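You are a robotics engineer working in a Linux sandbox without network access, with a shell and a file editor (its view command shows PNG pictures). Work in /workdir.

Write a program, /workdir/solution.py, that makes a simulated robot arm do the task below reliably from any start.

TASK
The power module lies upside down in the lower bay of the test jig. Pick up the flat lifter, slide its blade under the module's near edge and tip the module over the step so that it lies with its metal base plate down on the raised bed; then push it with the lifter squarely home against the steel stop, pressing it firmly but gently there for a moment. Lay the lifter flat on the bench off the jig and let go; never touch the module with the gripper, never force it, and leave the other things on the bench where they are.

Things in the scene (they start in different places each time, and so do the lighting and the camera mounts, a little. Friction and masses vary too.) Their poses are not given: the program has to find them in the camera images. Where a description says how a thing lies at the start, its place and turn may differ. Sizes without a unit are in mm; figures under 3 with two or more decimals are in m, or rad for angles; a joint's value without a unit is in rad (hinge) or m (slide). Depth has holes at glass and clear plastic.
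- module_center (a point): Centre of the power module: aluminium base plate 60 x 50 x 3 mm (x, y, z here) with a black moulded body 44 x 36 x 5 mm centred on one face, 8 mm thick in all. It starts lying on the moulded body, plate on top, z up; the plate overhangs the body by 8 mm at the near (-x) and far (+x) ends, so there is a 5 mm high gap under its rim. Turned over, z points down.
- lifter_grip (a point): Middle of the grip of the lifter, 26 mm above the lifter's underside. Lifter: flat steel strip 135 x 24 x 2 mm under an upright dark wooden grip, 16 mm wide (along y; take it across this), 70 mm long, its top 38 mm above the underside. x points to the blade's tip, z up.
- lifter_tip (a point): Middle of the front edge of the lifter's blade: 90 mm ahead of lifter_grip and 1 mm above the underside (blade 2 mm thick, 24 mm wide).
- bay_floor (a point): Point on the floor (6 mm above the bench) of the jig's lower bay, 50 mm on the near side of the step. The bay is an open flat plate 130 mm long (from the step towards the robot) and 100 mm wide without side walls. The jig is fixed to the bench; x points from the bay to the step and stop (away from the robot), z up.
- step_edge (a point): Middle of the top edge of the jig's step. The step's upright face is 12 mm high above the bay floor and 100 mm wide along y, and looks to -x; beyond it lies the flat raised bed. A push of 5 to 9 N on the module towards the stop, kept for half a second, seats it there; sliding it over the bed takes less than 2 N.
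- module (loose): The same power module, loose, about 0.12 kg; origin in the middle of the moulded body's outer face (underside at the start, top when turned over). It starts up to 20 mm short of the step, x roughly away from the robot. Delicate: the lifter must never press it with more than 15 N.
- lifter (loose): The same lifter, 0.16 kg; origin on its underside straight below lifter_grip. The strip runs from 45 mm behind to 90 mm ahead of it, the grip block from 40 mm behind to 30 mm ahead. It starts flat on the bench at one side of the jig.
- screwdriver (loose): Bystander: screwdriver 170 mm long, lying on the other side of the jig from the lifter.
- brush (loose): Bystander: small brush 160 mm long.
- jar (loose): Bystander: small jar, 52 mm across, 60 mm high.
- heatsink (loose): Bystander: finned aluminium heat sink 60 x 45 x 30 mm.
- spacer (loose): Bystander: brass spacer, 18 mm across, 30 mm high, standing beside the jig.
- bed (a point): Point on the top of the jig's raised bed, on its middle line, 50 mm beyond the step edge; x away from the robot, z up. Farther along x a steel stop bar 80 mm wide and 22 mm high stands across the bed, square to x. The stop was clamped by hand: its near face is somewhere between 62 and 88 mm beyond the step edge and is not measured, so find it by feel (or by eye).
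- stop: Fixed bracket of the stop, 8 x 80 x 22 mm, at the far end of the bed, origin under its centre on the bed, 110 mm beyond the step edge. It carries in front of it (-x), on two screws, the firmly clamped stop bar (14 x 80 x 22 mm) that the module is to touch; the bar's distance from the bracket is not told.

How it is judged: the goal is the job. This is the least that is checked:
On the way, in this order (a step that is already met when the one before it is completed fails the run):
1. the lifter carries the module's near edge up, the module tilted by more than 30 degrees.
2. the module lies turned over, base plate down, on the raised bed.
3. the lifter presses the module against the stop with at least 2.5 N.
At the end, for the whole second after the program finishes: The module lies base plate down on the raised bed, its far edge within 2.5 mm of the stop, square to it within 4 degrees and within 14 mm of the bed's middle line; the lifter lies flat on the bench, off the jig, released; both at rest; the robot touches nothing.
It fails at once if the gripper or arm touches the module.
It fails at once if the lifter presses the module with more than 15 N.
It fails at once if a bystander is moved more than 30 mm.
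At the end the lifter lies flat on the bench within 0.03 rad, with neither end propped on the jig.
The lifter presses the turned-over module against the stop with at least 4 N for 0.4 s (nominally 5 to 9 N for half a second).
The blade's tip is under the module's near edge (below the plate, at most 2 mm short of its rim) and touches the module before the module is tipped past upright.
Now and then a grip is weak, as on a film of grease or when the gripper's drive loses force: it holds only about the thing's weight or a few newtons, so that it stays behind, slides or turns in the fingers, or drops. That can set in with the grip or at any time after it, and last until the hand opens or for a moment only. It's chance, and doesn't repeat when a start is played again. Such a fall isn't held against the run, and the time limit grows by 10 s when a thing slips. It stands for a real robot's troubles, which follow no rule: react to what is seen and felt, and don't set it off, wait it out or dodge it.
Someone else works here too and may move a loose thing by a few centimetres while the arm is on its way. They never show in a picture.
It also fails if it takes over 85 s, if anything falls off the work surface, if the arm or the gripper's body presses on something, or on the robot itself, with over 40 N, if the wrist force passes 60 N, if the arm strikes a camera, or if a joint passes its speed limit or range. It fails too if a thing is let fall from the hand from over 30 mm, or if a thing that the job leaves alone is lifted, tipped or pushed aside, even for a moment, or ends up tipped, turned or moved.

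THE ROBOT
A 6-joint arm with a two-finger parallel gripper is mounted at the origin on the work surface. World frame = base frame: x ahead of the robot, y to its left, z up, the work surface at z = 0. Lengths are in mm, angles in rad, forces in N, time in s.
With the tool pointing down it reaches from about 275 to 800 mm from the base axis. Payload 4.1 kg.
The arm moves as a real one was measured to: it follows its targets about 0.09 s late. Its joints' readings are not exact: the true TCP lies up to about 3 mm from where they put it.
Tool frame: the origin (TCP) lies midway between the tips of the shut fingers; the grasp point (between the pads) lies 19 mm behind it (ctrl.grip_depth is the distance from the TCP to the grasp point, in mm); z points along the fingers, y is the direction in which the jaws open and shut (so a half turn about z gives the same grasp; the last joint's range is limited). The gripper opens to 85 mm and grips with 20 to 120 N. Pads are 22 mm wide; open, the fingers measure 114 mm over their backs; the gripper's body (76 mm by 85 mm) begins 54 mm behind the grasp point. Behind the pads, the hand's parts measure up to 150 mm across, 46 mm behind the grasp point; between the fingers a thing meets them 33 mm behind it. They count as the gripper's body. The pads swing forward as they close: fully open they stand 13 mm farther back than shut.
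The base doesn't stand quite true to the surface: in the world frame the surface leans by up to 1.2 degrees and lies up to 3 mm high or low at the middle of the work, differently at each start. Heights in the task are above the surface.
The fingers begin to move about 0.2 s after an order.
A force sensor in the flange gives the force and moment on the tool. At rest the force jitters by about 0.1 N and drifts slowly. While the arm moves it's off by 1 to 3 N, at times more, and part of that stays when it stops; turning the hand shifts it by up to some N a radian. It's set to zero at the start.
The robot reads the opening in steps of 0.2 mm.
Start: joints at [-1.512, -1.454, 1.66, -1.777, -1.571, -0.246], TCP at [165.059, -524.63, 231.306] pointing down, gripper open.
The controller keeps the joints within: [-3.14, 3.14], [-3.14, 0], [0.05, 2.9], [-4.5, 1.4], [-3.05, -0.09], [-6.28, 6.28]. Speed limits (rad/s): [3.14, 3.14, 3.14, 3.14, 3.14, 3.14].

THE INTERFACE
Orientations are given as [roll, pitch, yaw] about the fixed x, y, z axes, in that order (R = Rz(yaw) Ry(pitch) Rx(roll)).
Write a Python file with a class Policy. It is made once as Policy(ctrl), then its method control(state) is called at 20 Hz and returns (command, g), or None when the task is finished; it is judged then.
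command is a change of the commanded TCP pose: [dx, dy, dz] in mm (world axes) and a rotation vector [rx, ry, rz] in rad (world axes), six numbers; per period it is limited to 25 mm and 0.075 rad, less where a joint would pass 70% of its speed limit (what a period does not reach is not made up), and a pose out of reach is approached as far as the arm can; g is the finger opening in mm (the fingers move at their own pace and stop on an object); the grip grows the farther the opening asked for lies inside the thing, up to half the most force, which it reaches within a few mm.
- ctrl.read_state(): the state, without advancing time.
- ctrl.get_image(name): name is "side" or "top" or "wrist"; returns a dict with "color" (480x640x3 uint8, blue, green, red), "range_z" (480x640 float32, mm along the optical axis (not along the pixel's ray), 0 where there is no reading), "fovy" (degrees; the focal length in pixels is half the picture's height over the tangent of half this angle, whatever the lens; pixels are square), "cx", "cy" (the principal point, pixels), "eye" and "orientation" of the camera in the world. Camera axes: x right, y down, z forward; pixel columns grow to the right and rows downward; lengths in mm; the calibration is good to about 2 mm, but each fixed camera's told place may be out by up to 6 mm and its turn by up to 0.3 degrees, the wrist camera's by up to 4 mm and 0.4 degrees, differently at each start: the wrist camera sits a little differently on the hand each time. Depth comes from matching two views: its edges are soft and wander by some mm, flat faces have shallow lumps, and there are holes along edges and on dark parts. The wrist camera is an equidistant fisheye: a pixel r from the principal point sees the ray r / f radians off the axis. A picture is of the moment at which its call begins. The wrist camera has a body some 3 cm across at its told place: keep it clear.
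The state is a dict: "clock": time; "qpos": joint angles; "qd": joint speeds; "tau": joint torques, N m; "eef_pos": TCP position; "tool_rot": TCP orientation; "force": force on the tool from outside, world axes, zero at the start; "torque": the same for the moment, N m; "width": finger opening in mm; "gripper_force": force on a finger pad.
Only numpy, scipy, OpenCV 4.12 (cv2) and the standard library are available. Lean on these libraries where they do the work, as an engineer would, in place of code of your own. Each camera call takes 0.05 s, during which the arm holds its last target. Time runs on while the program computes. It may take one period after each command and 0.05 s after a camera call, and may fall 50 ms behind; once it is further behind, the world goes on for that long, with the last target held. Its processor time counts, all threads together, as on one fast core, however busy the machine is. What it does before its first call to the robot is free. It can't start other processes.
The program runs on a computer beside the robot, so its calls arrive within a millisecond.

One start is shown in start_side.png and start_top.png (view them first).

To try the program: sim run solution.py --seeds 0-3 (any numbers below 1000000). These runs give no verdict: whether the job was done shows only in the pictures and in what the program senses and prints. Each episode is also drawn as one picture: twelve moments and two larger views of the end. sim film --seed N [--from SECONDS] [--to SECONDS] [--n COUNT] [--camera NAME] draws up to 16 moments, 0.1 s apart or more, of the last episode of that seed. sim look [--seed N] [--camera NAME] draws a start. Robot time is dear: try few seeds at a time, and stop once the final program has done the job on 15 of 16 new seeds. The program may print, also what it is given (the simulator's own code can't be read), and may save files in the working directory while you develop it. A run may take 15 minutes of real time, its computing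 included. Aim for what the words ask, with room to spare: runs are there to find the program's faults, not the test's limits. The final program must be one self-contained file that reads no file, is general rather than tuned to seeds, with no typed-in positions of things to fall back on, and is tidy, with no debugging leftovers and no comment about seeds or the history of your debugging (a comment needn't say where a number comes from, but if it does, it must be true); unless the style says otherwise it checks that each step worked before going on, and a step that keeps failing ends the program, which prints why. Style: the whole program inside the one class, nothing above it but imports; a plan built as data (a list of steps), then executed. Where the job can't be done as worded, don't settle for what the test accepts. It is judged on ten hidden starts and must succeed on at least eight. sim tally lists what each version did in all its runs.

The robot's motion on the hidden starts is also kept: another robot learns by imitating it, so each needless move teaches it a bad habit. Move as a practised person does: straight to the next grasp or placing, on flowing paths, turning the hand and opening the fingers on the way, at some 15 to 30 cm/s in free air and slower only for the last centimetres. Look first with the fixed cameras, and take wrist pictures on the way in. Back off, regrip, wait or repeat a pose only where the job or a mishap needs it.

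View /workdir/start_side.png

View /workdir/start_top.png

```bash
cd /workdir; ls -la; sim --help; sim run --help; sim film --help; sim look --help; nproc; python3 -V; python3 -c "import matplotlib"
```

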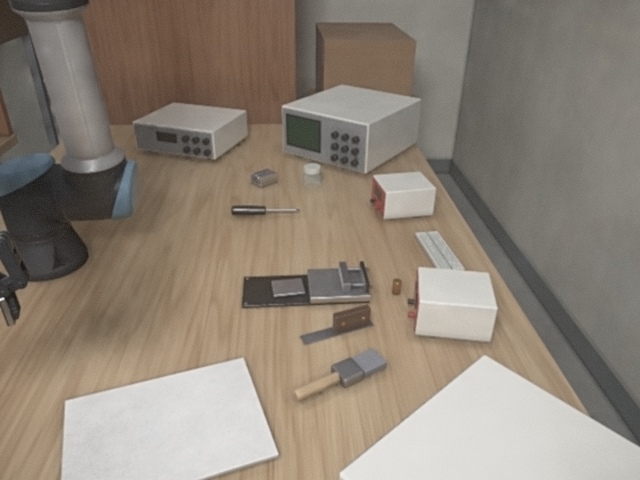

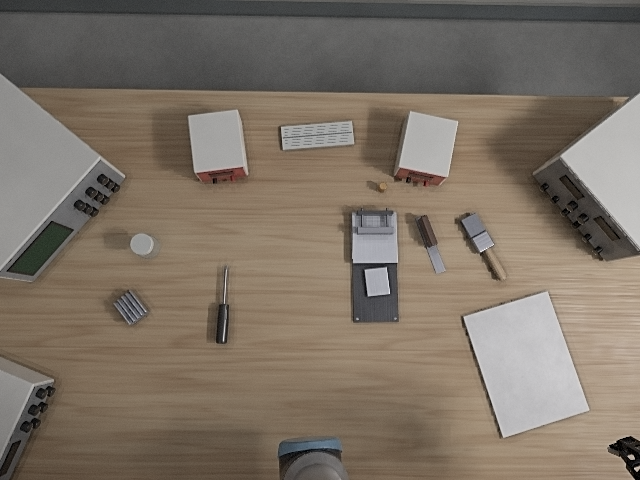

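```text
total 784
drwxr-xr-x  3 agent agent   4096 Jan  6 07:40 .
drwxr-xr-x 23 root  root    4096 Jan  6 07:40 ..
drwxr-xr-x  2 agent agent   4096 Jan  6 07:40 pics
-rw-r--r--  1 agent agent 386655 Jan  1  1970 start_side.png
-rw-r--r--  1 agent agent 397592 Jan  1  1970 start_top.png
usage: sim [-h] {run,look,film,tally} ...

positional arguments:
  {run,look,film,tally}

options:
  -h, --help            show this help message and exit
usage: sim run [-h] [--seeds SEEDS] [--film] program

positional arguments:
  program

options:
  -h, --help     show this help message and exit
  --seeds SEEDS
  --film
usage: sim film [-h] [--seed SEED] [--from START] [--to STOP] [--n N]
                [--camera CAMERA]

options:
  -h, --help       show this help message and exit
  --seed SEED
  --from START
  --to STOP
  --n N
  --camera CAMERA
usage: sim look [-h] [--seed SEED] [--camera CAMERA]

options:
  -h, --help       show this help message and exit
  --seed SEED
  --camera CAMERA
4
Python 3.13.15
Traceback (most recent call last):
  File "<string>", line 1, in <module>
    import matplotlib
ModuleNotFoundError: No module named 'matplotlib'
```

```bash
cd /workdir; mkdir -p data; cat > cap.py <<'E'
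import numpy as np, pickle, os, time
class Policy:
    def __init__(s, ctrl):
        s.c=ctrl
        d={n:ctrl.get_image(n) for n in ("top","side","wrist")}
        d['state']=ctrl.read_state()
        k=len(os.listdir('/workdir/data'))
        pickle.dump(d,open(f'/workdir/data/c{k}.pkl','wb'))
        print(k,d['state'],ctrl.grip_depth,[a for a in dir(ctrl) if a[0]!='_'])
        for n in ("top","side","wrist"): print(n,{a:b for a,b in d[n].items() if a not in('color','range_z')})
    def control(s,st): return None
E
sim run cap.py --seeds 0-7; ls data pics
```

```text
seed 0: ran (1.45 s)
  peaks (forces smoothed over 0.04 s; joint_speed as a share of its limit): {'wrist_N': 0.02, 'joint_speed': 0.0}
  printed:
    1 {'clock': 0.15, 'qpos': array([-1.512108, -1.453488,  1.659996, -1.77732 , -1.5708  , -0.246096]), 'qd': array([-4.76405307e-04, -1.94764531e-05,  6.25206562e-04,  3.57523355e-04,
           -7.46362702e-04,  2.43827931e-04]), 'tau': array([-1.69423694e-01, -2.75070013e+01, -2.27293447e+01, -2.53195297e+00,
           -1.24065162e-03, -3.69750419e-03]), 'eef_pos': array([ 165.05568877, -524.63916025,  231.3036611 ]), 'tool_rot': array([ 3.14158527e+00, -1.43061213e-05, -1.26601200e+00]), 'force': array([-0.02861705,  0.11522935, -0.07925808]), 'torque': array([ 0.00322299, -0.00870897,  0.00352317]), 'gripper_force': 0.0, 'width': 85.34} 18.700000000000003 ['MotionError', 'get_image', 'grip_depth', 'read_state']
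    top {'fovy': 48.296511411191915, 'cx': 315.49411664219394, 'cy': 247.32172363175636, 'eye': array([ 434.83433298,  -23.13044385, 1183.7307647 ]), 'orientation': array([-3.01811042,  0.00913774, -1.57813215])}
    side {'fovy': 49.04886376996514, 'cx': 324.2592085874166, 'cy': 240.82109307783304, 'eye': array([  519.62474098, -1013.42490833,   592.38218832]), 'orientation': array([-2.0655036 , -0.00700702, -0.05396791])}
    wrist {'fovy': 65.70646984690485, 'cx': 316.71640140927786, 'cy': 240.5494277968742, 'eye': array([ 168.39164304, -609.7320215 ,  373.8506148 ]), 'orientation': array([ 2.81280984e+00, -8.58545341e-04, -2.83691339e+00])}
seed 1: ran (1.45 s)
  peaks (forces smoothed over 0.04 s; joint_speed as a share of its limit): {'wrist_N': 0.03, 'joint_speed': 0.0}
  printed:
    3 {'clock': 0.15, 'qpos': array([-1.512096, -1.4535  ,  1.659984, -1.777272, -1.5708  , -0.246096]), 'qd': array([-0.00084833,  0.00128306, -0.0007541 ,  0.00043525, -0.00105302,
           -0.00109517]), 'tau': array([ 4.74610142e-01, -2.79472838e+01, -2.26597368e+01, -2.52222007e+00,
            2.65683811e-02, -1.86271797e-04]), 'eef_pos': array([ 165.0614155 , -524.62749864,  231.31106608]), 'tool_rot': array([ 3.14159112e+00,  8.97078027e-06, -1.26600000e+00]), 'force': array([0.09894012, 0.01613679, 0.02674584]), 'torque': array([ 0.01285364, -0.00204395,  0.00880545]), 'gripper_force': 0.0, 'width': 85.34} 18.700000000000003 ['MotionError', 'get_image', 'grip_depth', 'read_state']
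    top {'fovy': 48.296511411191915, 'cx': 315.49411664219394, 'cy': 247.32172363175636, 'eye': array([ 436.85621942,    1.93950174, 1204.43616143]), 'orientation': array([-3.02510417e+00,  1.93523317e-03, -1.59086465e+00])}
    side {'fovy': 49.04886376996514, 'cx': 324.2592085874166, 'cy': 240.82109307783304, 'eye': array([ 529.19596759, -991.76347431,  617.00751356]), 'orientation': array([-2.09316431,  0.04115713, -0.07109264])}
    wrist {'fovy': 65.70646984690485, 'cx': 316.71640140927786, 'cy': 240.5494277968742, 'eye': array([ 168.39216893, -609.73237167,  373.85605252]), 'orientation': array([ 2.81281002e+00, -8.58560165e-04, -2.83691356e+00])}
seed 2: ran (1.45 s)
  peaks (forces smoothed over 0.04 s; joint_speed as a share of its limit): {'wrist_N': 0.03, 'joint_speed': 0.0}
  printed:
    0 {'clock': 0.15, 'qpos': array([-1.512072, -1.453488,  1.660008, -1.77732 , -1.570824, -0.246132]), 'qd': array([-0.00142727,  0.00051919,  0.00097695, -0.00062378,  0.00067335,
           -0.00045822]), 'tau': array([-3.33174870e-01, -2.74040363e+01, -2.27358243e+01, -2.53641442e+00,
           -1.41871747e-02, -3.60039382e-03]), 'eef_pos': array([ 165.06777622, -524.62936499,  231.29785713]), 'tool_rot': array([ 3.14156492e+00,  3.18019468e-06, -1.26594000e+00]), 'force': array([-0.07693436,  0.02087699,  0.05949898]), 'torque': array([0.00198791, 0.01330399, 0.00176182]), 'gripper_force': 0.0, 'width': 85.34} 18.700000000000003 ['MotionError', 'get_image', 'grip_depth', 'read_state']
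    top {'fovy': 48.296511411191915, 'cx': 315.49411664219394, 'cy': 247.32172363175636, 'eye': array([4.24102280e+02, 8.26260523e-01, 1.20659941e+03]), 'orientation': array([-3.00972944, -0.01290248, -1.55634542])}
    side {'fovy': 49.04886376996514, 'cx': 324.2592085874166, 'cy': 240.82109307783304, 'eye': array([ 513.05130648, -997.24395703,  622.54717608]), 'orientation': array([-2.10094156, -0.0147396 , -0.06613146])}
    wrist {'fovy': 65.70646984690485, 'cx': 316.71640140927786, 'cy': 240.5494277968742, 'eye': array([ 168.38700355, -609.72711995,  373.86466927]), 'orientation': array([ 2.81281005e+00, -8.58561004e-04, -2.83691334e+00])}
seed 3: ran (1.45 s)
  peaks (forces smoothed over 0.04 s; joint_speed as a share of its limit): {'wrist_N': 0.02, 'joint_speed': 0.0}
  printed:
    2 {'clock': 0.15, 'qpos': array([-1.512108, -1.453476,  1.660008, -1.777296, -1.570776, -0.246096]), 'qd': array([-6.85385622e-04, -7.80632104e-04,  3.47347042e-04,  5.98569542e-04,
            9.86412511e-05,  1.75455778e-04]), 'tau': array([-6.24599024e-01, -2.77545535e+01, -2.26925131e+01, -2.51335378e+00,
           -3.04573203e-02,  6.06124640e-03]), 'eef_pos': array([ 165.06165326, -524.62880512,  231.28905625]), 'tool_rot': array([-3.14156506e+00,  2.64008151e-05, -1.26601200e+00]), 'force': array([ 0.04438574, -0.06671736, -0.14252449]), 'torque': array([ 0.00358836,  0.00846773, -0.0071076 ]), 'gripper_force': 0.0, 'width': 85.34} 18.700000000000003 ['MotionError', 'get_image', 'grip_depth', 'read_state']
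    top {'fovy': 48.296511411191915, 'cx': 315.49411664219394, 'cy': 247.32172363175636, 'eye': array([ 417.44210009,   -6.16520603, 1203.33535668]), 'orientation': array([-3.02328562,  0.01310812, -1.54726354])}
    side {'fovy': 49.04886376996514, 'cx': 324.2592085874166, 'cy': 240.82109307783304, 'eye': array([ 487.12439697, -986.34740189,  592.10863087]), 'orientation': array([-2.0755015 , -0.02858967, -0.06218057])}
    wrist {'fovy': 65.70646984690485, 'cx': 316.71640140927786, 'cy': 240.5494277968742, 'eye': array([ 168.38987822, -609.73032553,  373.85396728]), 'orientation': array([ 2.81281002e+00, -8.58602902e-04, -2.83691353e+00])}
seed 4: ran (1.45 s)
  peaks (forces smoothed over 0.04 s; joint_speed as a share of its limit): {'wrist_N': 0.03, 'joint_speed': 0.0}
  printed:
    5 {'clock': 0.15, 'qpos': array([-1.512084, -1.453488,  1.659984, -1.777296, -1.5708  , -0.24612 ]), 'qd': array([-3.87533689e-04, -9.47392271e-04, -1.10322188e-03,  3.07275611e-04,
           -1.43792526e-03,  3.70809430e-05]), 'tau': array([ 3.91331890e-01, -2.80595079e+01, -2.26440859e+01, -2.51250198e+00,
            2.46393434e-02, -7.02325739e-03]), 'eef_pos': array([ 165.06814414, -524.63288646,  231.30706513]), 'tool_rot': array([ 3.14158820e+00, -2.66756356e-06, -1.26596400e+00]), 'force': array([ 0.11243629, -0.03016975,  0.17758917]), 'torque': array([-0.00823563, -0.00164304, -0.0008418 ]), 'gripper_force': 0.0, 'width': 85.34} 18.700000000000003 ['MotionError', 'get_image', 'grip_depth', 'read_state']
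    top {'fovy': 48.296511411191915, 'cx': 315.49411664219394, 'cy': 247.32172363175636, 'eye': array([ 432.17770189,   -8.2191377 , 1210.31709646]), 'orientation': array([-3.0176414 ,  0.01079184, -1.55899836])}
    side {'fovy': 49.04886376996514, 'cx': 324.2592085874166, 'cy': 240.82109307783304, 'eye': array([  542.08190976, -1017.34337867,   636.78227707]), 'orientation': array([-2.09288733,  0.01087401, -0.0136698 ])}
    wrist {'fovy': 65.70646984690485, 'cx': 316.71640140927786, 'cy': 240.5494277968742, 'eye': array([ 168.39426795, -609.73436164,  373.85588231]), 'orientation': array([ 2.81280985e+00, -8.58493960e-04, -2.83691373e+00])}
seed 5: ran (1.45 s)
  peaks (forces smoothed over 0.04 s; joint_speed as a share of its limit): {'wrist_N': 0.02, 'joint_speed': 0.0}
  printed:
    6 {'clock': 0.15, 'qpos': array([-1.512096, -1.4535  ,  1.660008, -1.777296, -1.570812, -0.246096]), 'qd': array([-0.00042079,  0.00064308,  0.00084794,  0.00168257, -0.00153977,
           -0.00065176]), 'tau': array([-2.84634446e-01, -2.72758251e+01, -2.27668879e+01, -2.53773840e+00,
           -2.67266832e-03, -6.96190130e-03]), 'eef_pos': array([ 165.05802718, -524.6257655 ,  231.30185798]), 'tool_rot': array([ 3.14157948e+00,  1.18942137e-05, -1.26600000e+00]), 'force': array([-0.17999908, -0.18536123,  0.11701572]), 'torque': array([ 0.00030104, -0.00422472,  0.00455537]), 'gripper_force': 0.0, 'width': 85.34} 18.700000000000003 ['MotionError', 'get_image', 'grip_depth', 'read_state']
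    top {'fovy': 48.296511411191915, 'cx': 315.49411664219394, 'cy': 247.32172363175636, 'eye': array([ 427.3139941 ,   -8.03755783, 1192.54710518]), 'orientation': array([-3.02267348e+00,  7.71371501e-05, -1.58693528e+00])}
    side {'fovy': 49.04886376996514, 'cx': 324.2592085874166, 'cy': 240.82109307783304, 'eye': array([  502.23992282, -1006.25927603,   602.7601269 ]), 'orientation': array([-2.05816622,  0.02406505, -0.07556772])}
    wrist {'fovy': 65.70646984690485, 'cx': 316.71640140927786, 'cy': 240.5494277968742, 'eye': array([ 168.38635743, -609.72667617,  373.86103731]), 'orientation': array([ 2.81280988e+00, -8.58455981e-04, -2.83691331e+00])}
seed 6: ran (1.45 s)
  peaks (forces smoothed over 0.04 s; joint_speed as a share of its limit): {'wrist_N': 0.02, 'joint_speed': 0.0}
  printed:
    7 {'clock': 0.15, 'qpos': array([-1.512108, -1.453512,  1.66002 , -1.777308, -1.570764, -0.246108]), 'qd': array([-0.00040751,  0.00180632, -0.00230509,  0.00121764, -0.00135385,
           -0.00025231]), 'tau': array([ 3.31233956e-01, -2.77536416e+01, -2.26828875e+01, -2.52408071e+00,
            2.01311771e-02,  7.19857776e-03]), 'eef_pos': array([ 165.06472762, -524.62519534,  231.30365489]), 'tool_rot': array([-3.14156220e+00, -1.14383362e-05, -1.26600000e+00]), 'force': array([ 0.12292577,  0.02410207, -0.17614096]), 'torque': array([-0.00402442, -0.00377414, -0.00205407]), 'gripper_force': 0.0, 'width': 85.34} 18.700000000000003 ['MotionError', 'get_image', 'grip_depth', 'read_state']
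    top {'fovy': 48.296511411191915, 'cx': 315.49411664219394, 'cy': 247.32172363175636, 'eye': array([ 471.11364531,  -17.70178366, 1199.55218775]), 'orientation': array([-3.04814036e+00,  6.65973397e-04, -1.55808872e+00])}
    side {'fovy': 49.04886376996514, 'cx': 324.2592085874166, 'cy': 240.82109307783304, 'eye': array([  528.33494091, -1008.34393585,   613.71107727]), 'orientation': array([-2.06833543, -0.01328139, -0.02749757])}
    wrist {'fovy': 65.70646984690485, 'cx': 316.71640140927786, 'cy': 240.5494277968742, 'eye': array([ 168.39178696, -609.73203961,  373.85489206]), 'orientation': array([ 2.81280990e+00, -8.58569513e-04, -2.83691377e+00])}
seed 7: ran (1.45 s)
  peaks (forces smoothed over 0.04 s; joint_speed as a share of its limit): {'wrist_N': 0.02, 'joint_speed': 0.0}
  printed:
    4 {'clock': 0.15, 'qpos': array([-1.512108, -1.453512,  1.659984, -1.777284, -1.570788, -0.246108]), 'qd': array([ 0.00068537, -0.00090068,  0.00102188,  0.00033618, -0.00053441,
           -0.00058632]), 'tau': array([-5.28993450e-01, -2.73303219e+01, -2.27567844e+01, -2.54666362e+00,
           -1.65394998e-02, -5.77293755e-03]), 'eef_pos': array([ 165.05853946, -524.63174369,  231.318667  ]), 'tool_rot': array([-3.14158840e+00, -1.72296058e-05, -1.26600000e+00]), 'force': array([-0.09427898, -0.06865169, -0.23874141]), 'torque': array([0.00459857, 0.00701533, 0.01185378]), 'gripper_force': 0.0, 'width': 85.34} 18.700000000000003 ['MotionError', 'get_image', 'grip_depth', 'read_state']
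    top {'fovy': 48.296511411191915, 'cx': 315.49411664219394, 'cy': 247.32172363175636, 'eye': array([ 402.60191162,  -28.07174339, 1185.89679112]), 'orientation': array([-2.99490053,  0.02879043, -1.54090397])}
    side {'fovy': 49.04886376996514, 'cx': 324.2592085874166, 'cy': 240.82109307783304, 'eye': array([  495.23187888, -1020.99667304,   605.64596009]), 'orientation': array([-2.07597579,  0.01773838, -0.06651256])}
    wrist {'fovy': 65.70646984690485, 'cx': 316.71640140927786, 'cy': 240.5494277968742, 'eye': array([ 168.39501588, -609.73501149,  373.85811388]), 'orientation': array([ 2.81280987e+00, -8.58580177e-04, -2.83691370e+00])}
8 run
data:
c0.pkl
c1.pkl
c2.pkl
c3.pkl
c4.pkl
c5.pkl
c6.pkl
c7.pkl

pics:
```

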